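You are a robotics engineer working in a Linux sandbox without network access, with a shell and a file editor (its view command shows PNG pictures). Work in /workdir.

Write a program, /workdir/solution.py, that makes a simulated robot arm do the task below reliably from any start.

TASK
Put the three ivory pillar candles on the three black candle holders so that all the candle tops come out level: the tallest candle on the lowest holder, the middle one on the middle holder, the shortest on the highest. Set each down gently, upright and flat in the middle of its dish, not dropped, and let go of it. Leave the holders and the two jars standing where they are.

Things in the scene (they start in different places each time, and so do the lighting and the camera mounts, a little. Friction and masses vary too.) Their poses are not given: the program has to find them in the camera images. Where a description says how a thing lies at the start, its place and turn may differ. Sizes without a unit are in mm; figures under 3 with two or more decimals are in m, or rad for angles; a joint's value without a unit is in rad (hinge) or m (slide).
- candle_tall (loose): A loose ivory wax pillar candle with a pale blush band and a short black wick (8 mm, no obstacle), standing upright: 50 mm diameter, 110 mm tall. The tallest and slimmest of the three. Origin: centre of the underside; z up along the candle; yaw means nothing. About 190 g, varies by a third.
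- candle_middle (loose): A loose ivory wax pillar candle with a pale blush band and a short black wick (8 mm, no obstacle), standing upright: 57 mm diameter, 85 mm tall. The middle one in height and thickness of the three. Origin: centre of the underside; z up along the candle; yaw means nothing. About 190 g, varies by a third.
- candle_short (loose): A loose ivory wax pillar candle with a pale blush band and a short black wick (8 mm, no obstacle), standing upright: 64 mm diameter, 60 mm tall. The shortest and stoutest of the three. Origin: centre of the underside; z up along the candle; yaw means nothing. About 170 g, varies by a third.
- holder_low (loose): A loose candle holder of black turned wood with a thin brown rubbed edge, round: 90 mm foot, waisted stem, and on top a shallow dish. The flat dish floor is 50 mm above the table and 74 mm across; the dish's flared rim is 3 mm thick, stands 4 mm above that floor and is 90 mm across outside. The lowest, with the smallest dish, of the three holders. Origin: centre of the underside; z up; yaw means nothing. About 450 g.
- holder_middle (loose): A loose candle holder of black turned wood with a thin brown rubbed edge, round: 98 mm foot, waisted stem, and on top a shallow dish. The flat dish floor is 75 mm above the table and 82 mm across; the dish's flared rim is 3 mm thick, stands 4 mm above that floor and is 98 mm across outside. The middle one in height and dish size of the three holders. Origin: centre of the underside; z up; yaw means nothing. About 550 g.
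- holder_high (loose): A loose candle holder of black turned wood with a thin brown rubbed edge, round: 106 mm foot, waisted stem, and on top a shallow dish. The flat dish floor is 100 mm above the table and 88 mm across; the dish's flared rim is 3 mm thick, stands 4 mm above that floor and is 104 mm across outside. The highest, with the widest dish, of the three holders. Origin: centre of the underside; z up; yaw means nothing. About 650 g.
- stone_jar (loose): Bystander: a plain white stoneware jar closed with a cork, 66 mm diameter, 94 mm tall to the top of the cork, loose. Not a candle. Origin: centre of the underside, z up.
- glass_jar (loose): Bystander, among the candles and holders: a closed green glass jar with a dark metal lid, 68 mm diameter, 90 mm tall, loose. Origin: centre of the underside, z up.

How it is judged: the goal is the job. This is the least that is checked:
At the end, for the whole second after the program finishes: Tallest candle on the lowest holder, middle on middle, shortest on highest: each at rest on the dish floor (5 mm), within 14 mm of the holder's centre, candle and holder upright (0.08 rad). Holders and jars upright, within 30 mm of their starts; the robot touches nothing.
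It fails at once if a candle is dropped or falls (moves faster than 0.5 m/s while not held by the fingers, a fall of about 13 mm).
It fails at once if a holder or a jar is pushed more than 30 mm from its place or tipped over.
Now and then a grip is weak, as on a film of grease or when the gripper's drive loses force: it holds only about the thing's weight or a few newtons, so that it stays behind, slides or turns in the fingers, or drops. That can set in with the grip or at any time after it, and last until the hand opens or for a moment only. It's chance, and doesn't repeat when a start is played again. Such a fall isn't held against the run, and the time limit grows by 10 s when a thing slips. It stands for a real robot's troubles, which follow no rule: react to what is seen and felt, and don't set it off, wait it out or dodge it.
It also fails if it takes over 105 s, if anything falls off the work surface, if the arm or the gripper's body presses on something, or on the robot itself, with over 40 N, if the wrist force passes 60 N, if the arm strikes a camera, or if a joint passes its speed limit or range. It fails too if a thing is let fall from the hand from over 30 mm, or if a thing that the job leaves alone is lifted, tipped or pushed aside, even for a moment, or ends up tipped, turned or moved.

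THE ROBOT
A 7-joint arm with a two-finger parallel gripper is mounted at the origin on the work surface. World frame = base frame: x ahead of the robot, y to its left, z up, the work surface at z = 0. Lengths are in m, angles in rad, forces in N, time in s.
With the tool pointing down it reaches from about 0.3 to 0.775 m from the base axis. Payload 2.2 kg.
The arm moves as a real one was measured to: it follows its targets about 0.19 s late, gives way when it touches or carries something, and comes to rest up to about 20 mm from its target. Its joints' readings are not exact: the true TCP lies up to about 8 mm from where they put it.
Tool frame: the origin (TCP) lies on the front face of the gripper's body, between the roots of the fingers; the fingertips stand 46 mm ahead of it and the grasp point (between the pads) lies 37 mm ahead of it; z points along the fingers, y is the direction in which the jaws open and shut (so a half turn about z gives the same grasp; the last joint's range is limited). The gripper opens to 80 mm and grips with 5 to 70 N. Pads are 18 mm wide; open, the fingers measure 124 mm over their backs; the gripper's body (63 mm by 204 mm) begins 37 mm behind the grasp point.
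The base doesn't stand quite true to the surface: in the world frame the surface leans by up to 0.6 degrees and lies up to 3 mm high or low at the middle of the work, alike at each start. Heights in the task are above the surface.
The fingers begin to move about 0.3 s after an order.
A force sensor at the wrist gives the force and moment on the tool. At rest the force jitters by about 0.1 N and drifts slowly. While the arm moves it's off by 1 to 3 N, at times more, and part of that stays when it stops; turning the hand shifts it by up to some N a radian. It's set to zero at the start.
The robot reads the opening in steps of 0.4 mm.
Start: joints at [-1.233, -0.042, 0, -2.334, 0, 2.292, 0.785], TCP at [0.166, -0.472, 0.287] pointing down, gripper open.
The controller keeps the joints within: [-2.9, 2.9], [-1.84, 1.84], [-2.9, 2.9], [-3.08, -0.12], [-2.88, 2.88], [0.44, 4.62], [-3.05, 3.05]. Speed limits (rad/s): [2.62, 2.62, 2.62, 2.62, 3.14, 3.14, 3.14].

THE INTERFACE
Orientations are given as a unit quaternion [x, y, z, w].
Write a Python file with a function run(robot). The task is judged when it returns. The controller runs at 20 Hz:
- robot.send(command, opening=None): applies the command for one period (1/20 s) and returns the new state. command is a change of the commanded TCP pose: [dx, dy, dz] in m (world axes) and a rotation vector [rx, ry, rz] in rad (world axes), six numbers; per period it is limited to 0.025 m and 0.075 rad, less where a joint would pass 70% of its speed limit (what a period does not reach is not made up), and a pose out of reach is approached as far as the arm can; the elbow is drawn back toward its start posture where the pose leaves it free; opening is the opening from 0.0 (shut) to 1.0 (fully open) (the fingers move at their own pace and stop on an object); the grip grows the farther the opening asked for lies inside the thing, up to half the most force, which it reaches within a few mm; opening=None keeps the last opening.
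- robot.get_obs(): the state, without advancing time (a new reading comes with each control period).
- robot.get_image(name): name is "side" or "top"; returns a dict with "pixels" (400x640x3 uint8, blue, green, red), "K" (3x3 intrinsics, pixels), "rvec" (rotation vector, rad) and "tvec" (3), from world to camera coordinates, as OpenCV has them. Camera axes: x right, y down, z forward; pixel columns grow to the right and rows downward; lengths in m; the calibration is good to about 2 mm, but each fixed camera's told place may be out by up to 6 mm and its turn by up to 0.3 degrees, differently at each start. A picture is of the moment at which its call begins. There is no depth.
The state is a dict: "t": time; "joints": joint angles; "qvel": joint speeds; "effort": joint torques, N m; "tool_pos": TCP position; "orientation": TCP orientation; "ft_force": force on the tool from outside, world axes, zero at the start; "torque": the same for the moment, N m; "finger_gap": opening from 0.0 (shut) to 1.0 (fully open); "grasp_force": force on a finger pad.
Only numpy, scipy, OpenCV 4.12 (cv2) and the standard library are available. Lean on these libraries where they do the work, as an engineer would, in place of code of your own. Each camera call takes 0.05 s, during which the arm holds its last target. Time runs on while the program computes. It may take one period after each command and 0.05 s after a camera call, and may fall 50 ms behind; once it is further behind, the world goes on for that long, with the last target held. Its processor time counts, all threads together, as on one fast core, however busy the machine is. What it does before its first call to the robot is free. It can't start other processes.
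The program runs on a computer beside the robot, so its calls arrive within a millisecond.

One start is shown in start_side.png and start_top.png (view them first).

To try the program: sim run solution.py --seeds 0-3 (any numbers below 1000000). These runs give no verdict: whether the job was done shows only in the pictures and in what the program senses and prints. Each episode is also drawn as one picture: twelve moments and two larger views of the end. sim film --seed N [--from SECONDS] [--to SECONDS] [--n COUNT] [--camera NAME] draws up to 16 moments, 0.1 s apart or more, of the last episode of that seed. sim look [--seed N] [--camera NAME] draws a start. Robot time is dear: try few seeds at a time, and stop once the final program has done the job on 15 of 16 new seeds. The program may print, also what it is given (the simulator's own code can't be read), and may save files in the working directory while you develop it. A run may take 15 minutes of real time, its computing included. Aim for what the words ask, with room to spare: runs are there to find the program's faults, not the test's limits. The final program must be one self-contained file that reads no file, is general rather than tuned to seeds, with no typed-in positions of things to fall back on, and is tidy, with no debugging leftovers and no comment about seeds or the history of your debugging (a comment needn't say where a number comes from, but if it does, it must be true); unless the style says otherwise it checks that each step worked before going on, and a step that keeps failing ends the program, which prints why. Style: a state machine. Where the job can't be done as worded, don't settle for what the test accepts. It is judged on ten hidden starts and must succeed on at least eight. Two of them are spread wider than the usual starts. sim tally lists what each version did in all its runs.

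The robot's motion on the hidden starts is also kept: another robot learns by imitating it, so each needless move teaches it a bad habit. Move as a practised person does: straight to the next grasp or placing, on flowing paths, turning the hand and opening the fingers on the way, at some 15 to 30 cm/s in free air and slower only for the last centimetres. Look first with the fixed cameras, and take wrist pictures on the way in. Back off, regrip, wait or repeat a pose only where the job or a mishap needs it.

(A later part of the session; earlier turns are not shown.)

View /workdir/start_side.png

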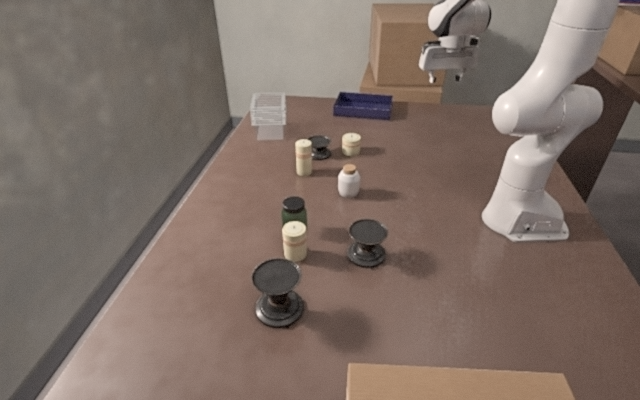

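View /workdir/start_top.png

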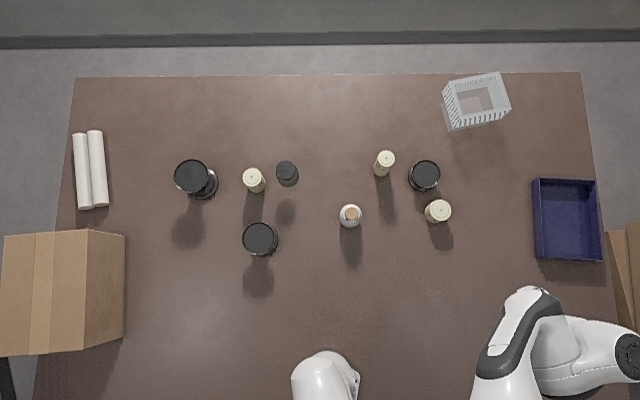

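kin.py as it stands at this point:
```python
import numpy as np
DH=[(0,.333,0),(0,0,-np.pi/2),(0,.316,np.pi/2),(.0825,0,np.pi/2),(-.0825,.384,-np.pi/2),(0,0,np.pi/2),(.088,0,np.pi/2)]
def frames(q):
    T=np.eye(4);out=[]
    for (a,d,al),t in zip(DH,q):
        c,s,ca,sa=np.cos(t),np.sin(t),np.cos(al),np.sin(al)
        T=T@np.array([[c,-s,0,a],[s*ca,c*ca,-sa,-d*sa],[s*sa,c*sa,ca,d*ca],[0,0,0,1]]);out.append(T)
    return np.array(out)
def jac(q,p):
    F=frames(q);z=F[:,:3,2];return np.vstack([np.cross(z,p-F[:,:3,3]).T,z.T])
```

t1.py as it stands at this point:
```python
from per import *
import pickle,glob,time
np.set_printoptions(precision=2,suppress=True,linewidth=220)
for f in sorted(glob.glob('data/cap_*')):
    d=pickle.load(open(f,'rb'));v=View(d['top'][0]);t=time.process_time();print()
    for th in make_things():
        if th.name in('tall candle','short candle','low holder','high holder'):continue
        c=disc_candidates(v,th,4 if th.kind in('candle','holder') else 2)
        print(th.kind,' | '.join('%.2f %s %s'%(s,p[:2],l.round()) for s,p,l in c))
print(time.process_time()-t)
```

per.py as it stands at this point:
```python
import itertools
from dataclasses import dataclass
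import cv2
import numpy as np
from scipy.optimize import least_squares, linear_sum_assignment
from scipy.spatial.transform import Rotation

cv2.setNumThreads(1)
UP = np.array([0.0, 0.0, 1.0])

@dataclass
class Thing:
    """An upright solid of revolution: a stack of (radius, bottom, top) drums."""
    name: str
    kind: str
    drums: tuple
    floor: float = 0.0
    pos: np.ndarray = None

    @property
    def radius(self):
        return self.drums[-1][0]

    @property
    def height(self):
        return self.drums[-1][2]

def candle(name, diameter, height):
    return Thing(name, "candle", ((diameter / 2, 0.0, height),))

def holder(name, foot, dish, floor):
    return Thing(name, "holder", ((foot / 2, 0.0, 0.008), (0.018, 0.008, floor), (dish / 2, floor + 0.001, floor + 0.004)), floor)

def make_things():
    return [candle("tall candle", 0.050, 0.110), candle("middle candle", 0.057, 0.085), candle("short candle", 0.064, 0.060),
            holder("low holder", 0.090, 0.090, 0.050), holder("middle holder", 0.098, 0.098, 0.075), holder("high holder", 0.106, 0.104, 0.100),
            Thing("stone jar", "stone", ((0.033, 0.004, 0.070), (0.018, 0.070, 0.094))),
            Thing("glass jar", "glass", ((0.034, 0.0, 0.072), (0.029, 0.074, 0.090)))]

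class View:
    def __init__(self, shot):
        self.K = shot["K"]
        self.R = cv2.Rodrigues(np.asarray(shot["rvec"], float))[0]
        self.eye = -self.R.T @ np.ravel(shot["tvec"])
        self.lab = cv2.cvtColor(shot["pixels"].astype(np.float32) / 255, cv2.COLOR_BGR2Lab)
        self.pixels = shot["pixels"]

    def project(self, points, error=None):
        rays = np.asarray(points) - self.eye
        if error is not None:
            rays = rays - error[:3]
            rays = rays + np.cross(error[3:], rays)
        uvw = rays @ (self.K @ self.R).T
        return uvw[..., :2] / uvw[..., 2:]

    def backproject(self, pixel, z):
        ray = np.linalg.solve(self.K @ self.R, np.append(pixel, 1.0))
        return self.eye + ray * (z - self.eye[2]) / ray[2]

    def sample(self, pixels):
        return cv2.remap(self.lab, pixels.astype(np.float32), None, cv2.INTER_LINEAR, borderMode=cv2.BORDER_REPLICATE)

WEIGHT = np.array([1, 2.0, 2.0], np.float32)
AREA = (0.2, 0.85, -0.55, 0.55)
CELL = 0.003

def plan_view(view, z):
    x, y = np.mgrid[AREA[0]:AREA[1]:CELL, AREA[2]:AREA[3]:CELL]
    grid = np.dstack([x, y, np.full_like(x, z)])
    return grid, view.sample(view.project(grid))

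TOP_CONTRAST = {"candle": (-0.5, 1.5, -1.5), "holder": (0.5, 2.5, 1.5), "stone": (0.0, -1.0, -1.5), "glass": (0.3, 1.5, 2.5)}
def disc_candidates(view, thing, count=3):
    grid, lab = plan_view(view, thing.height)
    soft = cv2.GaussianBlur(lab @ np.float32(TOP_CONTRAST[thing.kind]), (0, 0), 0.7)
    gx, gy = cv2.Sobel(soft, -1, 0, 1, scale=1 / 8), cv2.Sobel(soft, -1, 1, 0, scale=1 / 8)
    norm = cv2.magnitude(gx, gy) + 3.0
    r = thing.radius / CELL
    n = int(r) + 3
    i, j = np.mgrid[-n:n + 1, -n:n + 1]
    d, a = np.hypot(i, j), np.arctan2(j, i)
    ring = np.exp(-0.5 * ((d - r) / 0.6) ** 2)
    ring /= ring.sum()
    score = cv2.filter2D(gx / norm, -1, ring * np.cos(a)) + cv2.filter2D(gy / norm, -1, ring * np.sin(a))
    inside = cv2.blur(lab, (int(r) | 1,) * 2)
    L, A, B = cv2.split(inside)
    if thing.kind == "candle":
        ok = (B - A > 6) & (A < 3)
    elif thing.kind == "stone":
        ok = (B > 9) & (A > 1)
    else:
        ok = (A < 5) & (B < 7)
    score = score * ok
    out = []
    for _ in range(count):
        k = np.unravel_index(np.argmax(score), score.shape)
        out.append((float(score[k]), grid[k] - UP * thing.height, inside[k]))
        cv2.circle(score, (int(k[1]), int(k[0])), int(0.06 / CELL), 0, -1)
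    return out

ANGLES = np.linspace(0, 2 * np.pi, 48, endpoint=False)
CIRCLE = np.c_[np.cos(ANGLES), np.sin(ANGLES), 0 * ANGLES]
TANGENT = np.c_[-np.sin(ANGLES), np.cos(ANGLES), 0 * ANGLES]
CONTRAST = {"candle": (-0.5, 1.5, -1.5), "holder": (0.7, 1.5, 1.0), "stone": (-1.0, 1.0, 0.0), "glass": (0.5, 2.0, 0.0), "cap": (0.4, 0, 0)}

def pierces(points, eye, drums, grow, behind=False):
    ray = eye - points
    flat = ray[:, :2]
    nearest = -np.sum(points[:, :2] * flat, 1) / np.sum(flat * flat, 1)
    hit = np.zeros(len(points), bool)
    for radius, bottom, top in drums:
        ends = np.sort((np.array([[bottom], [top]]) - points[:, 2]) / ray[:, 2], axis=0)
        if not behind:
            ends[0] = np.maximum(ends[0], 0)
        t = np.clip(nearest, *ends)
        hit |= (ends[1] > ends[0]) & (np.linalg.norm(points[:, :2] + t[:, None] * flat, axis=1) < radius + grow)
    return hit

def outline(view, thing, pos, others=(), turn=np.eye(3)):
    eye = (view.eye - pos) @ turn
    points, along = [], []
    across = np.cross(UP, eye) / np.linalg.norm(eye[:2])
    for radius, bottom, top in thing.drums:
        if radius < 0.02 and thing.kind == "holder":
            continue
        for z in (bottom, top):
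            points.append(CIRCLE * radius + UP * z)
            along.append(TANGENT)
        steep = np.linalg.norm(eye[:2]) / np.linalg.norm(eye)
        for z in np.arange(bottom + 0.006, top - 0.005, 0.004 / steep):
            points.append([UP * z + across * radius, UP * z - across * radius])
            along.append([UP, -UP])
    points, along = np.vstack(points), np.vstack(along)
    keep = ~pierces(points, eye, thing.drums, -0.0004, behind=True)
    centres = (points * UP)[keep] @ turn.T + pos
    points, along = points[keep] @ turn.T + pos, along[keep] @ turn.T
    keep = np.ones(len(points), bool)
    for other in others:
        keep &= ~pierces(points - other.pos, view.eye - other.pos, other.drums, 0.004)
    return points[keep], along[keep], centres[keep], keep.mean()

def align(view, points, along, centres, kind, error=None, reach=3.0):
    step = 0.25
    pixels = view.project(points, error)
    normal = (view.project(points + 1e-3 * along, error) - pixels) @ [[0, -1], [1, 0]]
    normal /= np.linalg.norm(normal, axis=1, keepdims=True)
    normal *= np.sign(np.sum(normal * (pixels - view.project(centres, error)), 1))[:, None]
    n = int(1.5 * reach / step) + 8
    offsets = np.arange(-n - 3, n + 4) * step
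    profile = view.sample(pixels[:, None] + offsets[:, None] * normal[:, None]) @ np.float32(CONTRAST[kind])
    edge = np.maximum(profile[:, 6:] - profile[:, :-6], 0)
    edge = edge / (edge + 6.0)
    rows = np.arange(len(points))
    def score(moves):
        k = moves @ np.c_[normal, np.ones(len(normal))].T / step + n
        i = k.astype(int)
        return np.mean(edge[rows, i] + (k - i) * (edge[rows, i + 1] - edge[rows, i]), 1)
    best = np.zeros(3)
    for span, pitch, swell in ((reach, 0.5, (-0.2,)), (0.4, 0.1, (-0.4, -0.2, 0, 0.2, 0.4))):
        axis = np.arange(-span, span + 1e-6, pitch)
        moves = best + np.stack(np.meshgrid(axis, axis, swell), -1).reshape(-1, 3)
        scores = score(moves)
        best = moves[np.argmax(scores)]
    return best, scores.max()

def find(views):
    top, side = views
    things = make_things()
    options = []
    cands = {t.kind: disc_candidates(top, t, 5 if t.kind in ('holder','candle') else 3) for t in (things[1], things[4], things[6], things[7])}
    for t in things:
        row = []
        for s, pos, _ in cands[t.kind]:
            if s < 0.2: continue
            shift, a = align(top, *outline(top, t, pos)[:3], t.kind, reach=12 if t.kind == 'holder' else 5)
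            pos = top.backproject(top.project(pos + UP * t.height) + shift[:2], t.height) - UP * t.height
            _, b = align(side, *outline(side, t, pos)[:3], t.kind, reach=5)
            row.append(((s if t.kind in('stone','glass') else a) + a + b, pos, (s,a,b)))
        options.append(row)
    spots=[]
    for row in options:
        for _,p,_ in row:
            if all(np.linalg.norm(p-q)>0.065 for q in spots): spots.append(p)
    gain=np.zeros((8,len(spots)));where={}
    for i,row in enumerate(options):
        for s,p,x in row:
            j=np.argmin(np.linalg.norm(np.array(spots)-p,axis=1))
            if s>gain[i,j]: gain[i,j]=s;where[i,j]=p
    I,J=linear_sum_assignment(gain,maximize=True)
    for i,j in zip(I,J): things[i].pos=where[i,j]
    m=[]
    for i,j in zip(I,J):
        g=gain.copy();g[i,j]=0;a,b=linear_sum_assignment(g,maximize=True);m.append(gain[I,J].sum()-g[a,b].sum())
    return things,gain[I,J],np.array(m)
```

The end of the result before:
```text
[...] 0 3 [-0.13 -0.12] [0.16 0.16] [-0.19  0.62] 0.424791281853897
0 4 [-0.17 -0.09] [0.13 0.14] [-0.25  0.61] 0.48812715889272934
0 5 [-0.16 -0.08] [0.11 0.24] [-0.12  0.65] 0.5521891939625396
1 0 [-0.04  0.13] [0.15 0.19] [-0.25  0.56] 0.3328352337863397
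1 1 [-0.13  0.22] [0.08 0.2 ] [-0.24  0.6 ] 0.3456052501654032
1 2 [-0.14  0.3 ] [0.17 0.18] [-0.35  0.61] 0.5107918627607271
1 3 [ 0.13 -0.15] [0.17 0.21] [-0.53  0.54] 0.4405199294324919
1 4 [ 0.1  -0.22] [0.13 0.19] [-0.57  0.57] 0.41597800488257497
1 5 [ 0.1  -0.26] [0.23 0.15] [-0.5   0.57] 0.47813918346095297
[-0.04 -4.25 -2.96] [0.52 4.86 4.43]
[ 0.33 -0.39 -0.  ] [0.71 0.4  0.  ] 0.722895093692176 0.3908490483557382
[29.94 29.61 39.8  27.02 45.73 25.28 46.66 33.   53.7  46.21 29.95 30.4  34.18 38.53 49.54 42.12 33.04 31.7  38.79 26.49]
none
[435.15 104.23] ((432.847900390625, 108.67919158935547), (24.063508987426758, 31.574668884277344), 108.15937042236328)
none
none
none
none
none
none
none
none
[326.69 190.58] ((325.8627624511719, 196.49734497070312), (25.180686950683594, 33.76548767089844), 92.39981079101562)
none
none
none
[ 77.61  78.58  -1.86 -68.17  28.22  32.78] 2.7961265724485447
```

```bash
cd /workdir; cat > cap_fit.py <<'E'
from per import *
from kin import *
import pickle,glob
np.set_printoptions(precision=2,suppress=True,linewidth=220)
D=[]
for n,f in enumerate(sorted(glob.glob('data/dyn_*'))):
    log,ims=pickle.load(open(f,'rb'))
    D+=[(n,View(im),frames(o['joints'])[5]) for c,o,im in ims[2:] if c=='top']
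def model(x,n,T):
    R=T[:3,:3]@Rotation.from_rotvec([0,0,x[3]]).as_matrix();C=(T@np.r_[x[:3],1])[:3]+np.r_[x[6:8]*(2*n-1),0]
    M=np.array([R[:,0]*x[4],R[:,2]*x[5],[0,0,0]]);return C+CIRCLE@M,TANGENT@M*30,C+0*CIRCLE
x=np.array([.088,.08,0,-.2,.03,.031,0,0])
for it in range(6):
    E=[];tiles=[]
    for n,v,T in D:
        p,a,c=model(x,n,T);sh,sc=align(v,p,a,c,'cap',reach=8);u=v.project(p)+sh[:2]
        nn=(v.project(p+1e-3*a)-v.project(p))@[[0,-1],[1,0]];nn/=np.linalg.norm(nn,axis=1)[:,None];nn*=np.sign(((v.project(p)-v.project(c))*nn).sum(1))[:,None]
        s=np.arange(-3.5,3.6,.125)*(1 if it<3 else .6);pr=v.sample(u[:,None]+(s+.6)[:,None]*nn[:,None])[...,0]-v.sample(u[:,None]+(s-.6)[:,None]*nn[:,None])[...,0]
        e=u+s[pr.argmax(1)][:,None]*nn;E.append((e,nn))
        if it==5:
            print(n,sh,sc);c0=u.mean(0).round().astype(int);im=cv2.resize(cv2.getRectSubPix(v.pixels,(61,61),tuple(map(float,c0))),None,fx=4,fy=4,interpolation=cv2.INTER_CUBIC)
            for q in (u-c0+30.5)*4: im[int(q[1]),int(q[0])]=(0,255,0)
            tiles.append(im)
    def res(x):
        r=[]
        for (n,v,T),(e,nn) in zip(D,E):
            d=((v.project(model(x,n,T)[0])-e)*nn).sum(1);s=np.linalg.lstsq(nn,d,rcond=None)[0];r+=[d-nn@s,s*.7]
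        return np.hstack(r)
    s=least_squares(res,x,x_scale=.01,loss='soft_l1',f_scale=.4);x=s.x;print(x*1e3,s.fun.std())
cv2.imwrite('m.png',np.vstack([np.hstack(tiles[:7]),np.hstack(tiles[7:])]))
E
python3 cap_fit.py
```

View /workdir/m.png

```text
[  82.59   68.75   -0.53 -223.73   33.17   33.72   -1.4    -0.27] 0.8993671983344323
[  83.5    68.     -0.46 -241.04   34.1    33.84   -1.3    -0.27] 0.6348391812097123
[  83.71   67.78   -0.48 -242.36   34.2    33.86   -1.21   -0.24] 0.586909229828091
[  83.98   67.77   -0.44 -239.89   34.33   33.79   -1.21   -0.23] 0.332202978355309
[  83.96   67.88   -0.43 -237.98   34.27   33.8    -1.22   -0.23] 0.31418865234933246
0 [0.1 0.5 0. ] 0.6352890893384857
0 [0.1 0.3 0. ] 0.6660971234344505
0 [-0.1  0.1 -0.2] 0.6468314984762634
0 [-0.2 -0.2  0. ] 0.7154513937675752
0 [-0.7 -0.4  0. ] 0.7265756758688843
0 [-0.2 -0.1  0. ] 0.671608530504107
0 [-0.1 -0.5  0. ] 0.6741967285282827
1 [-0.5  0.6 -0.2] 0.6844691059213305
1 [-0.3  0.6  0. ] 0.6701368765540172
1 [-0.1  0.3  0. ] 0.6077863352522007
1 [-0.3 -0.   0. ] 0.6941737203756128
1 [-0.3 -0.4  0. ] 0.721944152789706
1 [ 0.2  0.1 -0.2] 0.6593963849371248
1 [ 0.3 -0.2 -0.2] 0.6706383704839066
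[  83.95   67.82   -0.43 -240.3    34.34   33.79   -1.24   -0.22] 0.3276951091719984
```

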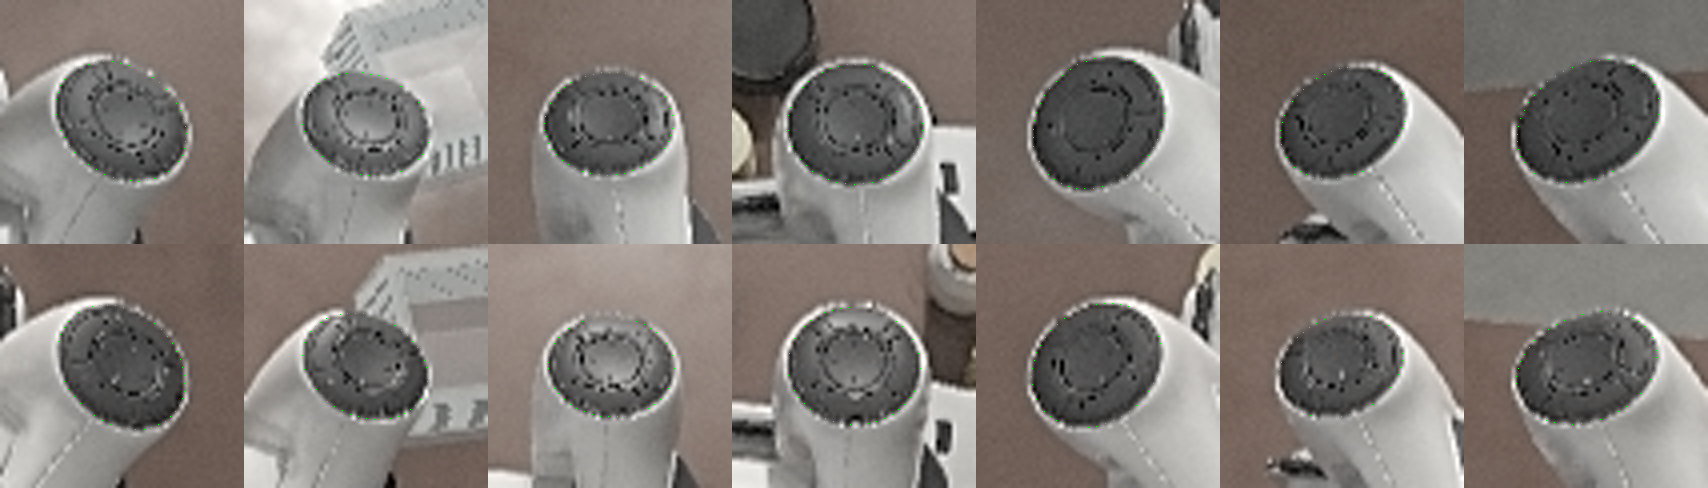

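```bash
cd /workdir; cat > mc.py <<'E'
from per import *
rng=np.random.default_rng(0);T=make_things();R=np.array([max(d[0] for d in t.drums) for t in T])
yaw=np.radians(np.arange(0,180,5));J=np.c_[np.cos(yaw),np.sin(yaw)];X=J[:,::-1]*[-1,1]
def clear(p,z,D):
    d=D[:,:2]-p;a=np.abs(J@d.T);b=np.abs(X@d.T);c=np.full(a.shape,1.)
    for hl,hw,dz in((.102,.0315,0),(.062,.011,-.046),(.09,.09,.068)):
        g=np.hypot(np.maximum(a-hl,0),np.maximum(b-hw,0))-D[:,2];c=np.minimum(c,np.maximum(g,z+dz-D[:,3]))
    return c.min(1).max()
out=[]
for n in range(1500):
    P=[]
    while len(P)<8:
        p=rng.uniform([.33,-.4],[.72,.4])
        if .39<np.hypot(*p)<.725 and all(np.linalg.norm(p-q)>R[len(P)]+R[i]+.025 for i,q in enumerate(P)):P.append(p)
    row=[]
    for depth in(.033,.026,.02,.015):
      best=-1
      for order in itertools.permutations(range(3)):
        m=1
        for k,i in enumerate(order):
            D=[(*P[j],r,top) for j in range(8) if j not in order[:k+1] for r,_,top in T[j].drums]+[(*P[j+3],R[j],.16) for j in order[:k]]
            m=min(m,clear(P[i],T[i].height+.046-depth,np.array(D)))
        best=max(best,m)
      row.append(best)
    out.append(row)
out=np.array(out)
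for m in(.015,.01,.005,0):print(m,(out<m).mean(0))
E
python3 mc.py
```

```text
0.015 [0.02666667 0.02333333 0.012      0.00933333]
0.01 [0.016      0.00666667 0.00466667 0.00266667]
0.005 [0.00333333 0.00133333 0.00066667 0.00066667]
0 [0. 0. 0. 0.]
```

```bash
cd /workdir; cat > solution.py <<'E'
"""Stand three pillar candles on three holders so that their tops come out level.

The two fixed cameras find the things by their outlines. On the way to each
grasp and placing, the top camera also finds the dark cap on the wrist, and one
Kalman filter ties cameras, table, things and joint readings together. A state
machine (class Job) then moves each candle and sets it down by touch.
"""
import itertools
from dataclasses import dataclass, replace

import cv2
import numpy as np
from scipy.optimize import linear_sum_assignment
from scipy.spatial.transform import Rotation

cv2.setNumThreads(1)

UP = np.array([0.0, 0.0, 1.0])
PERIOD = 0.05


class Failure(Exception):
    """The job cannot go on; the message says why."""


# ---------------------------------------------------------------- the things

@dataclass(eq=False)
class Thing:
    """A solid of revolution: a stack of (radius, bottom, top) drums standing on pos."""
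    name: str
    kind: str
    drums: tuple
    floor: float = 0.0
    pos: np.ndarray = None

    @property
    def radius(self):
        return self.drums[-1][0]

    @property
    def height(self):
        return self.drums[-1][2]


def make_things():
    """Three candles, their three holders in the same order, and the two jars."""
    def candle(name, diameter, height):
        return Thing(name, "candle", ((diameter / 2, 0.0, height),))

    def holder(name, foot, dish, floor):
        drums = (foot / 2, 0.001, 0.008), (0.018, 0.008, floor), (dish / 2, floor + 0.001, floor + 0.004)
        return Thing(name, "holder", drums, floor)

    return [candle("tall candle", 0.050, 0.110),
            candle("middle candle", 0.057, 0.085),
            candle("short candle", 0.064, 0.060),
            holder("low holder", 0.090, 0.090, 0.050),
            holder("middle holder", 0.098, 0.098, 0.075),
            holder("high holder", 0.106, 0.104, 0.100),
            Thing("stone jar", "stone", ((0.033, 0.004, 0.070), (0.018, 0.070, 0.094))),
            Thing("glass jar", "glass", ((0.034, 0.0, 0.072), (0.029, 0.074, 0.090)))]


# ---------------------------------------------------------------- the robot's shape

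LINKS = ((0, 0.333, 0), (0, 0, -1), (0, 0.316, 1), (0.0825, 0, 1),
         (-0.0825, 0.384, -1), (0, 0, 1), (0.088, 0, 1))    # a, d, quarter turns of twist
FINGER_LENGTH = 0.046
FULL_OPENING = 0.080
# Half length along the jaws, half width, and underside above the TCP: body, fingers, wrist.
HAND_BOXES = ((0.102, 0.0315, 0.0), (0.062, 0.011, -FINGER_LENGTH), (0.085, 0.085, 0.068))
CAP_CENTRE = np.array([0.084, 0.068, 0.0])                  # in the frame of link 6
CAP_TILT, CAP_RADIUS = -0.24, 0.034


def link_frames(joints):
    frame, frames = np.eye(4), []
    for (a, d, twist), angle in zip(LINKS, joints):
        c, s, ct, st = np.cos(angle), np.sin(angle), 1 - abs(twist), twist
        frame = frame @ [[c, -s, 0, a], [s * ct, c * ct, -st, -d * st], [s * st, c * st, ct, d * ct], [0, 0, 0, 1]]
        frames.append(frame)
    return np.array(frames)


def jacobian(frames, point):
    axes = frames[:, :3, 2]
    return np.vstack([np.cross(axes, point - frames[:, :3, 3]).T, axes.T])


def heading(yaw):
    return np.stack([np.cos(yaw), np.sin(yaw), np.zeros_like(yaw)], -1)


def hand_rotation(yaw):
    """Fingers down, with the jaws opening along the heading yaw."""
    jaws = heading(yaw)
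    return Rotation.from_matrix(np.c_[np.cross(jaws, -UP), jaws, -UP])


def bearing(point):
    return np.arctan2(point[1], point[0])


# ---------------------------------------------------------------- seeing

ANGLES = np.linspace(0, 2 * np.pi, 48, endpoint=False)
CIRCLE, TANGENT = heading(ANGLES), heading(ANGLES + np.pi / 2)
# Weights on L, a and b that rise on leaving a thing's outline, and on leaving its top face.
OUTLINE_CONTRAST = {"candle": (-0.5, 1.5, -1.5), "holder": (0.7, 1.5, 1.0), "stone": (-1.0, 1.0, 0.0),
                    "glass": (0.5, 2.0, 0.0), "cap": (0.4, 0.0, 0.0)}
TOP_CONTRAST = {"candle": (-0.5, 1.5, -1.5), "holder": (0.5, 2.5, 1.5), "stone": (0.0, -1.0, -1.5),
                "glass": (0.3, 1.5, 2.5)}
SEARCH_AREA = (0.2, 0.85, -0.55, 0.55)
CELL = 0.003
GOOD_MATCH = 0.45


class View:
    """One picture with its camera, corrected by (shift of place, small turn)."""

    def __init__(self, name, shot, error):
        self.name = name
        self.lab = cv2.cvtColor(shot["pixels"].astype(np.float32) / 255, cv2.COLOR_BGR2Lab)
        rotation = cv2.Rodrigues(np.asarray(shot["rvec"], float))[0]
        self.error = error.copy()
        self.eye = error[:3] - rotation.T @ np.ravel(shot["tvec"])
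        self.lens = shot["K"] @ rotation @ cv2.Rodrigues(error[3:])[0]

    def project(self, points):
        uvw = (points - self.eye) @ self.lens.T
        return uvw[..., :2] / uvw[..., 2:]

    def slope(self, point):
        """Pixels moved for each metre that the point moves."""
        return (self.lens[:2] - np.outer(self.project(point), self.lens[2])) / (self.lens[2] @ (point - self.eye))

    def slide(self, point, shift):
        """The point at the same height whose picture lies shift pixels away."""
        ray = np.linalg.solve(self.lens, np.append(self.project(point) + shift, 1.0))
        return self.eye + ray * (point[2] - self.eye[2]) / ray[2]

    def sample(self, pixels):
        return cv2.remap(self.lab, pixels.astype(np.float32), None, cv2.INTER_LINEAR,
                         borderMode=cv2.BORDER_REPLICATE)


def pierces(points, eye, drums, grow, behind=False):
    """Which sight lines meet the drums: in front of the points, or behind them too."""
    ray = eye - points
    flat = ray[:, :2]
    nearest = -np.sum(points[:, :2] * flat, 1) / np.sum(flat * flat, 1)
    hit = np.zeros(len(points), bool)
    for radius, bottom, top in drums:
        ends = np.sort((np.array([[bottom], [top]]) - points[:, 2]) / ray[:, 2], axis=0)
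        if not behind:
            ends[0] = np.maximum(ends[0], 0)
        closest = points[:, :2] + np.clip(nearest, *ends)[:, None] * flat
        hit |= (ends[1] > ends[0]) & (np.linalg.norm(closest, axis=1) < radius + grow)
    return hit


def outline(view, thing, pos):
    """Points on a thing's silhouette, their tangents, and the axis points inside them."""
    eye = view.eye - pos
    across = np.cross(UP, eye) / np.linalg.norm(eye[:2])
    spacing = 0.004 * np.linalg.norm(eye) / np.linalg.norm(eye[:2])
    points, along = [], []
    for radius, bottom, top in thing.drums[::2] if thing.kind == "holder" else thing.drums:
        points += [CIRCLE * radius + UP * bottom, CIRCLE * radius + UP * top]
        along += [TANGENT, TANGENT]
        for z in np.arange(bottom + 0.006, top - 0.005, spacing):
            points.append([UP * z + across * radius, UP * z - across * radius])
            along.append([UP, UP])
    points, along = np.vstack(points), np.vstack(along)
    keep = ~pierces(points, eye, thing.drums, -0.0004, behind=True)
    return points[keep] + pos, along[keep], points[keep] * UP + pos


def align(view, points, along, inside, kind, reach):
    """The pixel shift that lays a curve best on the picture's edges, and its score (0 to 1)."""
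    step = 0.25
    pixels = view.project(points)
    normal = (view.project(points + 1e-3 * along) - pixels) @ [[0, -1], [1, 0]]
    normal /= np.linalg.norm(normal, axis=1, keepdims=True)
    normal *= np.sign(np.sum(normal * (pixels - view.project(inside)), 1))[:, None]
    half = int((1.5 * reach + 3) / step)
    offsets = np.arange(-half - 3, half + 4) * step
    profile = view.sample(pixels[:, None] + offsets[:, None] * normal[:, None]) @ np.float32(OUTLINE_CONTRAST[kind])
    edge = np.maximum(profile[:, 6:] - profile[:, :-6], 0)
    edge /= edge + 6.0
    rows, effect = np.arange(len(points)), np.c_[normal, np.ones(len(points))].T / step
    best, swells = np.zeros(3), (-0.2, 0.0, 0.2)
    for span, pitch, swell in ((reach, 0.75, (-0.2,)), (0.5, 0.25, swells), (0.2, 0.1, swells)):
        axis = np.arange(-span, span + 1e-6, pitch)
        moves = best + np.stack(np.meshgrid(axis, axis, swell), -1).reshape(-1, 3)
        scores = edge[rows, np.rint(moves @ effect).astype(int) + half].mean(1)
        best = moves[np.argmax(scores)]
    return best[:2], float(scores.max())


def match(view, thing, pos, reach, screens=()):
    """Align the part of a thing's outline that the screens leave; the score is None if it is hidden."""
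    points, along, inside = outline(view, thing, pos)
    seen = np.ones(len(points), bool)
    for screen in screens:
        if screen is not thing:
            seen &= ~pierces(points - screen.pos, view.eye - screen.pos, screen.drums, 0.004)
    if seen.mean() < 0.45:
        return np.zeros(2), None
    return align(view, points[seen], along[seen], inside[seen], thing.kind, reach)


def round_spots(view, thing, count):
    """Places on the table where the top view shows a disc like this thing's top face."""
    x, y = np.mgrid[SEARCH_AREA[0]:SEARCH_AREA[1]:CELL, SEARCH_AREA[2]:SEARCH_AREA[3]:CELL]
    grid = np.dstack([x, y, np.full_like(x, thing.height)])
    lab = view.sample(view.project(grid))
    soft = cv2.GaussianBlur(lab @ np.float32(TOP_CONTRAST[thing.kind]), (0, 0), 0.7)
    gx, gy = cv2.Sobel(soft, -1, 0, 1, scale=1 / 8), cv2.Sobel(soft, -1, 1, 0, scale=1 / 8)
    norm = cv2.magnitude(gx, gy) + 3.0
    r = thing.radius / CELL
    i, j = np.mgrid[-int(r) - 3:int(r) + 4, -int(r) - 3:int(r) + 4]
    ring, angle = np.exp(-0.5 * ((np.hypot(i, j) - r) / 0.6) ** 2), np.arctan2(j, i)
    ring /= ring.sum()
    score = cv2.filter2D(gx / norm, -1, ring * np.cos(angle)) + cv2.filter2D(gy / norm, -1, ring * np.sin(angle))
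    _, red, yellow = cv2.split(cv2.blur(lab, (int(r) | 1,) * 2))
    if thing.kind == "candle":
        score *= (yellow - red > 5) & (red < 4)
    elif thing.kind == "stone":
        score *= (yellow > 8) & (red > 1)
    else:
        score *= (red < 5) & (yellow < 7)
    spots = []
    for _ in range(count):
        _, strength, _, peak = cv2.minMaxLoc(score)
        if strength > 0.2:
            spots.append((strength, grid[peak[::-1]] - UP * thing.height))
        cv2.circle(score, peak, int(0.06 / CELL), 0, -1)
    return spots


def find_things(top, side, things):
    """Give each thing the place where its outline fits both pictures best, one thing to a place."""
    spots = {t.kind: round_spots(top, t, 5) for t in (things[1], things[4], things[6], things[7])}
    places, fits = [], {}
    for i, thing in enumerate(things):
        for strength, pos in spots[thing.kind]:
            shift, above = match(top, thing, pos, 12 if thing.kind == "holder" else 4.5)
            pos = top.slide(pos + UP * thing.height, shift) - UP * thing.height
            if above < 0.3:
                continue
            gain = above + match(side, thing, pos, 5.25)[1] + (strength if i >= 6 else above)
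            j = next((j for j, p in enumerate(places) if np.linalg.norm(p - pos) < 0.065), len(places))
            if j == len(places):
                places.append(pos)
            if gain > fits.get((i, j), (0,))[0]:
                fits[i, j] = gain, pos
    gains = np.zeros((len(things), len(places) + len(things)))
    for key, (gain, _) in fits.items():
        gains[key] = gain
    for i, j in zip(*linear_sum_assignment(gains, maximize=True)):
        things[i].pos = fits[i, j][1] if gains[i, j] > 1.1 else None


class Estimate:
    """Kalman filter over the small errors of cameras, table, joint readings and things' places."""
    CAMERA = {"top": slice(0, 6), "side": slice(6, 12)}
    TABLE, JOINTS = slice(12, 15), slice(15, 22)
    MIDDLE = np.array([0.55, 0.0])

    def __init__(self, things):
        spread = ([0.003] * 3 + [0.0025] * 3) * 2 + [0.002, 0.005, 0.005] + [0.002] * 7 + [0.02] * 2 * len(things)
        self.x, self.cov = np.zeros(len(spread)), np.diag(np.square(spread))
        self.things = things
        self.anchors = {}

    def table_terms(self, point):
        return np.append(1.0, point[:2] - self.MIDDLE)

    def table_height(self, point):
        return self.table_terms(point) @ self.x[self.TABLE]

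    def slot(self, thing):
        return 22 + 2 * self.things.index(thing) + np.arange(2)

    def put(self, thing, pos, raised=0.0):
        """Start afresh on a thing that stands near pos, raised above the table."""
        slot = self.slot(thing)
        self.x[slot] = self.cov[slot] = self.cov[:, slot] = 0
        self.cov[slot, slot] = 0.02 ** 2
        self.anchors[thing] = np.append(pos[:2], raised)
        self.refresh()

    def effect(self, thing):
        effect = np.zeros((3, len(self.x)))
        effect[[0, 1], self.slot(thing)] = 1
        effect[2, self.TABLE] = self.table_terms(self.anchors[thing])
        return effect

    def refresh(self):
        for thing, anchor in self.anchors.items():
            thing.pos = anchor + self.effect(thing) @ self.x

    def observe(self, view, point, effect, pixel, noise):
        """Take in that a point, which moves with the errors as effect says, is seen at a pixel."""
        camera = self.CAMERA[view.name]
        effect[:, camera] = np.c_[-np.eye(3), np.cross(np.eye(3), point - view.eye).T]
        rows = view.slope(point) @ effect
        surprise = pixel - view.project(point) - rows[:, camera] @ (self.x[camera] - view.error)
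        weight = np.linalg.inv(rows @ self.cov @ rows.T + noise ** 2 * np.eye(2))
        if surprise @ weight @ surprise > 25:
            return False
        gain = self.cov @ rows.T @ weight
        self.x += gain @ surprise
        self.cov -= gain @ rows @ self.cov
        self.refresh()
        return True

    def see_thing(self, view, thing, reach, screens):
        shift, score = match(view, thing, thing.pos, reach, screens)
        if score is None or score < 0.4:
            return False
        point = thing.pos + UP * 0.6 * thing.height
        noise = 0.25 if view.name == "top" else 0.45
        return self.observe(view, point, self.effect(thing), view.project(point) + shift, noise)

    def see_wrist(self, view, joints):
        frames = link_frames(joints + self.x[self.JOINTS])
        link = frames[5, :3, :3]
        centre = frames[5, :3, 3] + link @ CAP_CENTRE
        plane = np.array([link @ heading(CAP_TILT), link[:, 2], np.zeros(3)])
        shift, score = align(view, centre + CAP_RADIUS * CIRCLE @ plane, TANGENT @ plane, centre, "cap", 9)
        effect = np.zeros((3, len(self.x)))
        effect[:, self.JOINTS][:, :6] = jacobian(frames[:6], centre)[:3]
        return score > 0.5 and self.observe(view, centre, effect, view.project(centre) + shift, 0.3)


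# ---------------------------------------------------------------- moving

SPEED, LIFT_SPEED, TURN_SPEED, RAMP = 0.28, 0.22, 1.0, 0.55
SIDE_ROOM, HEAD_ROOM = 0.02, 0.025


class Stroke:
    """Progress from 0 to 1 at a steady speed between two smooth ramps."""

    def __init__(self, cruise_time, start=0.0):
        self.ramp = min(RAMP, max(np.sqrt(cruise_time * RAMP), 0.3))
        self.cruise = max(cruise_time, self.ramp)
        self.duration = self.cruise + self.ramp
        self.start = start

    @property
    def end(self):
        return self.start + self.duration

    def __call__(self, t):
        def ramped(t):
            u = np.clip(t / self.ramp, 0, 1)
            return self.ramp * (u ** 3 - u ** 4 / 2) + np.maximum(t - self.ramp, 0)
        return (ramped(t - self.start) - ramped(t - self.start - self.cruise)) / self.cruise

    def time_at(self, progress):
        times = np.linspace(0, self.duration, 60)
        return np.interp(progress, self(times + self.start), times)


def drum_table(things):
    """Rows of x, y, radius and top height."""
    return np.array([(*t.pos[:2], radius, t.pos[2] + top) for t in things for radius, _, top in t.drums])


def hand_gaps(poses, drums, boxes):
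    """For each box of the hand: its sideways gaps to the drums, and the TCP heights that clear them."""
    offset = drums[:, :2] - poses[:, None, :2]
    along = np.abs(np.sum(offset * heading(poses[:, 3:])[..., :2], -1))
    across = np.abs(np.sum(offset * heading(poses[:, 3:] + np.pi / 2)[..., :2], -1))
    for length, width, underside in boxes:
        yield (np.hypot(np.maximum(along - length, 0), np.maximum(across - width, 0)) - drums[:, 2],
               drums[:, 3] - underside)


def choose_yaw(point, previous, things):
    """The hand's yaw at a point, with room to spare and little turning: yaw, room, cost."""
    yaws = bearing(point) + np.radians(np.arange(-235, -3, 3.0))
    poses = np.c_[np.tile(point, (len(yaws), 1)), yaws]
    room = np.min([np.maximum(gap, point[2] - clear).min(1)
                   for gap, clear in hand_gaps(poses, drum_table(things), HAND_BOXES)], 0)
    cost = (0.5 * np.abs(yaws - previous[3]) + 0.3 * np.abs(yaws - bearing(point) + 2.0) ** 2 / 2
            + 50 * np.maximum(0.03 - room, 0) + 600 * np.maximum(0.012 - room, 0))
    best = np.argmin(cost)
    return yaws[best], room[best], cost[best]


class Arch:
    """A flowing path between poses (x, y, z, yaw): rise, crossing and descent overlap where there is room."""

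    def __init__(self, start, goal, things, load=None):
        self.start, self.goal = start.copy(), goal.copy()
        way = goal - start
        length = np.linalg.norm(way[:2])
        share = np.linspace(0, 1, 120)
        boxes = HAND_BOXES + ((load,) if load else ())
        need = np.max([np.where(gap < SIDE_ROOM, clear + HEAD_ROOM, 0).max(1) for gap, clear in
                       hand_gaps(start + share[:, None] * way, drum_table(things), boxes)], 0)
        sweep = share * (length + 0.1 * abs(way[3]))
        leaving, arriving = sweep > 0.003, sweep[::-1] > 0.003
        self.top = max(need[leaving & arriving].max(initial=0), start[2], goal[2])
        self.rise = Stroke((self.top - start[2]) / LIFT_SPEED)
        self.cross = Stroke(max(length / SPEED, abs(way[3]) / TURN_SPEED))
        self.sink = Stroke((self.top - goal[2]) / LIFT_SPEED)
        reached = self.cross.time_at(share)
        high = leaving & arriving & (need > start[2])
        risen = self.rise.time_at((need[high] - start[2]) / (self.top - start[2] + 1e-9))
        self.cross.start = np.max(risen - reached[high], initial=0)
        high = leaving & arriving & (need > goal[2])
        sunk = self.sink.time_at((self.top - need[high]) / (self.top - goal[2] + 1e-9))
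        earliest = max(self.rise.end - 0.15, self.cross.end - self.sink.duration)
        self.sink.start = np.max(self.cross.start + reached[high] - sunk, initial=earliest)
        self.end = max(self.cross.end, self.sink.end)

    def __call__(self, t):
        pose = self.start + (self.goal - self.start) * self.cross(t)
        pose[2] = self.start[2] + (self.top - self.start[2]) * self.rise(t) + (self.goal[2] - self.top) * self.sink(t)
        return pose


class Arm:
    """Makes the soft, lagging arm follow a pose (x, y, z, yaw) in the corrected world frame."""
    LAG, INERTIA = 0.19, 0.012
    JOINT_STIFFNESS = np.diag([40.0, 30, 50, 25, 35, 25, 10])
    TOOL_STIFFNESS = np.diag([400.0] * 3 + [15.0] * 3)
    FRICTION = np.array([1.0, 1.0, 0.5, 0.8, 0.4, 0.4, 0.55])

    def __init__(self, robot, estimate):
        self.robot, self.estimate = robot, estimate
        self.joint_error, self.trim, self.slip = np.zeros(7), np.zeros(6), np.zeros(7)
        self.opening = 1.0
        self.read(robot.get_obs())
        self.sent_pos, self.sent_turn = self.pos, self.turn
        jaws = self.turn.as_matrix()[:, 1]
        self.aim = np.append(self.pos, (bearing(jaws) - bearing(self.pos)) % -(2 * np.pi) + bearing(self.pos))

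    def read(self, state):
        self.state, self.time = state, state["t"]
        self.frames = link_frames(state["joints"])
        self.jacobian = jacobian(self.frames, state["tool_pos"])
        self.misread = self.jacobian @ self.joint_error
        self.pos = state["tool_pos"] + self.misread[:3]
        self.turn = Rotation.from_rotvec(self.misread[3:]) * Rotation.from_quat(state["orientation"])
        self.force = np.asarray(state["ft_force"])
        self.gap = state["finger_gap"] * FULL_OPENING

    def look(self, name):
        """A picture, and the joint readings of the same moment."""
        joints = self.robot.get_obs()["joints"]
        return View(name, self.robot.get_image(name), self.estimate.x[Estimate.CAMERA[name]]), joints

    def clock(self):
        return self.robot.get_obs()["t"]

    def step(self, aim=None, speed=np.zeros(4), acceleration=np.zeros(4), gain=1.0):
        """One period: lead the lag and the joints' friction, and trim away the error that is left."""
        def twist(rate):
            return np.r_[rate[:3], 0, 0, rate[3]]

        self.joint_error += 0.25 * (self.estimate.x[Estimate.JOINTS] - self.joint_error)
        self.read(self.robot.get_obs())
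        self.aim = self.aim if aim is None else aim
        turn = hand_rotation(self.aim[3])
        error = np.r_[self.aim[:3] - self.pos, (turn * self.turn.inv()).as_rotvec()]
        self.trim = np.clip(self.trim + gain * 2.0 * PERIOD * error, -self.TRIM_LIMIT, self.TRIM_LIMIT)
        joint_speed = np.linalg.lstsq(self.jacobian, twist(speed + 0.1 * acceleration), rcond=None)[0]
        self.slip = np.clip(self.slip + joint_speed * PERIOD / 0.003, -1, 1)
        flange = jacobian(self.frames, self.frames[6, :3, 3] + 0.107 * self.frames[6, :3, 2])
        stiffness = self.JOINT_STIFFNESS + flange.T @ self.TOOL_STIFFNESS @ flange
        lead = (twist(self.LAG * speed + self.INERTIA * acceleration) + self.trim + gain * 0.8 * error - self.misread
                + self.jacobian @ np.linalg.solve(stiffness, self.FRICTION * self.slip))
        move = self.aim[:3] + lead[:3] - self.sent_pos
        spin = (Rotation.from_rotvec(lead[3:]) * turn * self.sent_turn.inv()).as_rotvec()
        move *= min(1, 0.022 / (np.linalg.norm(move) + 1e-12))
        spin *= min(1, 0.072 / (np.linalg.norm(spin) + 1e-12))
        self.sent_pos, self.sent_turn = self.sent_pos + move, Rotation.from_rotvec(spin) * self.sent_turn
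        self.read(self.robot.send(np.r_[move, spin], self.opening))

    TRIM_LIMIT = np.array([0.02] * 3 + [0.06] * 3)

    def follow(self, path, t, pace=1.0):
        """One period along a path, at its time t; pace is the rate of the path's clock."""
        before, now, after = path(t - PERIOD), path(t), path(t + PERIOD)
        self.step(now, pace * (after - before) / (2 * PERIOD), pace ** 2 * (after - 2 * now + before) / PERIOD ** 2)

    def hold(self):
        self.step(gain=0.0)

    def screens(self):
        """Upright drums that roughly cover the arm, for telling what it hides."""
        def drum(pos, radius, bottom, top):
            return Thing("arm", "arm", ((radius, bottom, top),), pos=pos)

        jaws = self.turn.as_matrix()[:, 1]
        parts = [drum(self.pos + jaws * s, 0.033, 0.0, 0.08) for s in np.linspace(-0.075, 0.075, 5)]
        parts += [drum(self.pos + jaws * s * (self.gap / 2 + 0.01), 0.012, -FINGER_LENGTH, 0.0) for s in (-1, 1)]
        parts.append(drum(self.pos, 0.055, 0.06, 0.25))
        for a, b in ((1, 3), (3, 5)):
            parts += [drum(p, 0.1, -0.07, 0.07) for p in np.linspace(self.frames[a, :3, 3], self.frames[b, :3, 3], 4)]
        return parts


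# ---------------------------------------------------------------- the job

GRIP_DEPTHS = (0.033, 0.024)    # of the fingertips below a candle's top; the second for tight places
TOUCH_GAP, TOUCH_SPEED, TOUCH_FORCE = 0.010, 0.025, 3.0
BUMP_FORCE = 10.0
MAX_TRIES = 4


class Job:
    """The state machine. Each state is a method that returns the next one."""

    def __init__(self, robot):
        self.things = make_things()
        self.candles, self.holders = self.things[:3], self.things[3:6]
        self.holder_of = dict(zip(self.candles, self.holders))
        self.estimate = Estimate(self.things)
        self.arm = Arm(robot, self.estimate)
        self.waiting = list(self.candles)
        self.tries = dict.fromkeys(self.candles, 0)
        self.candle = self.grasp = self.hang = None

    def run(self):
        state = self.survey
        while state:
            print(f"{self.arm.clock():5.1f} s  {state.__name__}")
            state = state()

    # -- states

    def survey(self):
        """Find all eight things with the fixed cameras."""
        for _ in range(3):
            top, side = self.arm.look("top")[0], self.arm.look("side")[0]
            find_things(top, side, self.things)
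            missing = [t.name for t in self.things if t.pos is None]
            if not missing:
                break
        else:
            raise Failure("cannot find the " + ", the ".join(missing))
        for thing in self.things:
            self.estimate.put(thing, thing.pos)
        for thing in self.candles + self.holders:
            self.estimate.see_thing(top, thing, 2.25, self.things)
        for thing in self.things[6:]:
            self.estimate.observe(top, thing.pos, self.estimate.effect(thing),
                                  top.project(self.estimate.anchors[thing]), 0.5)
        for thing in self.candles + self.holders:
            self.estimate.see_thing(side, thing, 5.25, self.things)
        return self.choose

    def choose(self):
        """Take the candle that begins the shortest round with room for the hand."""
        if not self.waiting:
            return self.withdraw
        _, self.candle, self.grasp = min((self.rate(order) for order in itertools.permutations(self.waiting)),
                                         key=lambda plan: plan[0])
        self.tries[self.candle] += 1
        if self.tries[self.candle] > MAX_TRIES:
            raise Failure(f"the {self.candle.name} is still not on its holder after {MAX_TRIES} tries")
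        return self.reach

    def reach(self):
        """Bring the open fingers down around the candle."""
        arm, candle = self.arm, self.candle
        depth, yaw = self.grasp
        arm.opening = 1.0

        def goal():
            return np.append(candle.pos + UP * (candle.height + FINGER_LENGTH - depth), yaw)

        path = Arch(arm.aim, goal(), self.things)
        for t in self.travel(path, goal, gate=depth + 0.004):
            if self.bumped:
                return self.recover
            if t > path.end - 0.2:
                arm.opening = 0.0
        return self.grip

    def grip(self):
        """Close the fingers, and check that they stop at the candle's width."""
        arm, candle = self.arm, self.candle
        deadline, gap = arm.time + 2.0, FULL_OPENING
        while arm.time < deadline:
            arm.step(gain=0.5)
            if abs(arm.gap - 2 * candle.radius) < 0.003 and gap - arm.gap < 0.0005 and arm.state["grasp_force"] > 0.5:
                jaws = arm.turn.as_matrix()[:, 1]
                offset = candle.pos - arm.pos
                self.hang = offset - jaws * (jaws @ offset)
                self.hang = arm.turn.inv().apply(self.hang)
                return self.carry
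            gap = arm.gap
        print(f"the fingers stopped at {arm.gap * 1000:.0f} mm, not on the {candle.name}")
        return self.recover

    def carry(self):
        """Take the candle to just above its dish, watching that it stays in the fingers."""
        arm, candle, holder = self.arm, self.candle, self.holder_of[self.candle]
        others = [t for t in self.things if t is not candle]
        drop = self.hang[2]
        yaw = choose_yaw(holder.pos + UP * (holder.floor + drop), arm.aim, others)[0]
        self.slid = 0.0

        def goal():
            dish = holder.pos + UP * (holder.floor + TOUCH_GAP + self.slid)
            return np.append(dish - hand_rotation(yaw).apply(self.hang), yaw)

        path = Arch(arm.aim, goal(), others, load=(candle.radius, candle.radius, -drop - 0.008))
        checked = False
        for t in self.travel(path, goal, gate=0.0, early=0.25):
            if self.dropped() or self.bumped:
                return self.recover
            if not checked and t > path.sink.start - 0.3:
                checked, self.slid = True, self.slide_seen(others)
        self.seat = lambda: goal() - np.append(UP * (TOUCH_GAP + self.slid), 0)
        return self.lower

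    def lower(self):
        """Sink slowly until the dish takes the candle's weight."""
        arm = self.arm
        forces, z, began = [arm.force[2]], arm.aim[2], arm.time
        while z > self.seat()[2] - 0.025:
            z -= TOUCH_SPEED * PERIOD
            aim = self.seat()
            aim[2] = z
            arm.step(aim, np.array([0, 0, -TOUCH_SPEED, 0]))
            if self.dropped():
                return self.recover
            if arm.force[2] - np.median(forces) > TOUCH_FORCE:
                print(f"         touch {(arm.pos[2] - self.seat()[2]) * 1000:+.1f} mm from the expected height")
                arm.aim[2] = arm.pos[2]
                return self.release
            forces.append(arm.force[2])
        raise Failure(f"felt no dish under the {self.candle.name}")

    def release(self):
        """Open the fingers, and check that the candle stands on its holder."""
        arm, candle, holder = self.arm, self.candle, self.holder_of[self.candle]
        self.let_go(2 * candle.radius + 0.008)
        self.estimate.put(candle, holder.pos, holder.floor)
        self.waiting.remove(candle)
        return self.choose

    def withdraw(self):
        """Lift the hand clear and look the work over."""
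        arm = self.arm
        self.go(arm.aim + [0, 0, 0.09, 0])
        return None

    def recover(self):
        self.let_go(0.075)
        self.go(self.arm.aim + [0, 0, 0.09, 0])
        raise Failure("lost")

    # -- helpers

    def rate(self, order):
        """The cost of moving the candles in this order, with the first candle and its grasp."""
        scene = {t: t for t in self.things}
        pose, total, grasps = self.arm.aim, 0.0, []
        for candle in order:
            holder = self.holder_of[candle]
            others = [t for key, t in scene.items() if key is not candle]
            options = []
            for depth in GRIP_DEPTHS:
                point = candle.pos + UP * (candle.height + FINGER_LENGTH - depth)
                yaw, room, cost = choose_yaw(point, pose, others)
                options.append((cost + 150 * (GRIP_DEPTHS[0] - depth), depth, yaw))
                if room > 0.015:
                    break
            cost, depth, yaw = min(options)
            total += cost + (np.linalg.norm(candle.pos[:2] - pose[:2])) / SPEED
            grasps.append((depth, yaw))
            pose = np.append(holder.pos, yaw)
            scene[candle] = replace(candle, pos=holder.pos + UP * holder.floor)
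        return total, order[0], grasps[0]

    def travel(self, path, goal, gate, early=0.0):
        """Follow a path to a goal that the pictures taken on the way refine; yields the path's time.

        The descent eases off if the hand is not yet over the goal when it comes within gate of it.
        """
        arm = self.arm
        glances = [max(path.cross.end - 0.9, path.cross.start + 0.3), path.cross.end - 0.2]
        t, pace, last, rest, deadline = 0.0, 1.0, arm.clock(), arm.force, arm.time + path.end + 4.0
        while t < path.end - early:
            if glances and t > glances[0]:
                glances.pop(0)
                ok = self.estimate.see_wrist(*arm.look("top"))
                if not ok:
                    print("         wrist not seen")
            path.goal += 0.3 * (goal() - path.goal)
            off = np.linalg.norm(arm.pos[:2] - path.goal[:2])
            near = t > path.cross.end - 0.1 and gate < arm.pos[2] - path.goal[2] < gate + 0.025
            pace += 0.4 * ((np.clip((0.006 - off) / 0.003, 0, 1) if near and gate else 1.0) - pace)
            now = arm.clock()
            t, last = t + pace * min(now - last, 2 * PERIOD), now
            arm.follow(path, t, pace)
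            self.bumped = np.linalg.norm(arm.force - rest) > BUMP_FORCE or arm.time > deadline
            yield t

    def go(self, goal):
        path = Arch(self.arm.aim, goal, self.things)
        for t in np.arange(0, path.end + PERIOD, PERIOD):
            self.arm.follow(path, t)

    def let_go(self, gap):
        arm = self.arm
        arm.opening, deadline = 1.0, arm.time + 2.5
        while arm.gap < gap:
            if arm.time > deadline:
                raise Failure("the fingers do not open")
            arm.hold()

    def dropped(self):
        return self.arm.gap < 2 * self.candle.radius - 0.006

    def slide_seen(self, others):
        """How far the side camera shows the candle to have slid down in the fingers."""
        arm = self.arm
        arm.read(arm.robot.get_obs())
        pos, screens = arm.pos + arm.turn.apply(self.hang), others + arm.screens()
        view = arm.look("side")[0]
        shift, score = match(view, self.candle, pos, 12, screens)
        slope = view.slope(pos)
        move = np.linalg.solve(slope[:, [0, 2]], shift)
        print("         held", score, np.round(move * 1000, 1))
        if score is None or score < GOOD_MATCH or move[1] > -0.005:
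            return 0.0
        return min(-move[1], 0.03)


def run(robot):
    try:
        Job(robot).run()
    except Failure as reason:
        print("stopped:", reason)
E
cat > harness.py <<'E'

import pickle, time, os, traceback
_run = run
class Rec:
    def __init__(s, r): s.r=r; s.log=[]; s.ims=[]; s.job=None
    def get_obs(s): return s.r.get_obs()
    def get_image(s, n):
        o=s.r.get_obs(); im=s.r.get_image(n); s.ims.append((n,o,im)); return im
    def send(s, c, op=None):
        j=s.job; a=j.arm; e=(a.aim.copy(), a.pos.copy(), (hand_rotation(*a.aim[3:])*a.turn.inv()).as_rotvec())
        o=s.r.send(c,op); s.log.append((np.array(c),op,o,*e)); return o
def run(robot):
    r=Rec(robot); j=r.job=Job(r); extra={}
    try: j.run()
    except Failure as e: print('stopped:',e)
    except Exception: print(traceback.format_exc())
    print('x',np.round(j.estimate.x[:22]*1e3,1))
    try:
        a=j.arm; j.go(np.array([.25,-.45,.3,a.aim[3]]))
        top=a.look('top')[0]; side=a.look('side')[0]
        for c,h in j.holder_of.items():
            p=h.pos+UP*h.floor; sh,sc=match(top,c,p,6); q=top.slide(p+UP*c.height*.6,sh)
            print('FINAL',c.name,np.round((q-p)[:2]*1e3,1),round(sc,2)); extra[c.name]=(q-p)[:2]
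    except Exception: print(traceback.format_exc())
    pickle.dump(dict(log=r.log,ims=r.ims,x=j.estimate.x,pos=[t.pos for t in j.things],extra=extra),open('data/run_%d.pkl'%time.time_ns(),'wb'))
E
cat solution.py harness.py > dev.py; sim run dev.py --seeds 0-1
```

```text
seed 0: ran (9.7 s, 0.45 s of it while the program computed)
  peaks (forces smoothed over 0.04 s; joint_speed as a share of its limit): {'wrist_N': 12.24, 'joint_speed': 0.5}
  printed:
      0.0 s  survey
      0.6 s  choose
      0.6 s  reach
      3.8 s  recover
    stopped: lost
    x [-6.1  0.6 -4.7  2.7 -1.2 -1.  -0.4 -1.   2.8  1.8  0.   3.3 -1.2  0.4
      0.6  1.5  1.2  0.8  0.1 -0.2 -0.6  0. ]
    FINAL tall candle [-11.7  14.9] 0.14
    FINAL middle candle [-7.8  8. ] 0.25
    FINAL short candle [-17.8   7.8] 0.24
seed 1: ran (13.27 s, 0.17 s of it while the program computed)
  peaks (forces smoothed over 0.04 s; joint_speed as a share of its limit): {'wrist_N': 19.38, 'joint_speed': 0.36}
  printed:
      0.0 s  survey
      0.3 s  choose
      0.3 s  reach
      2.6 s  grip
      3.2 s  carry
             held 0.2744823098182678 [-1.6 10.3]
      6.3 s  recover
    stopped: lost
    x [ 1.4 -4.7 -1.5  2.7  1.   0.7 -1.5 -1.4 -0.1  0.4 -0.1  1.4 -0.5 -3.8
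     -2.   1.9 -0.5  1.3  0.4 -0.2 -0.1  0. ]
    FINAL tall candle [ 1.8 -3.6] 0.78
    FINAL middle candle [-8.8 -5.1] 0.28
    FINAL short candle [-13.9   4.7] 0.29
seed 0 drawn, picture: /workdir/pics/film_24_0.png
seed 1 drawn, picture: /workdir/pics/film_24_1.png
2 run
```

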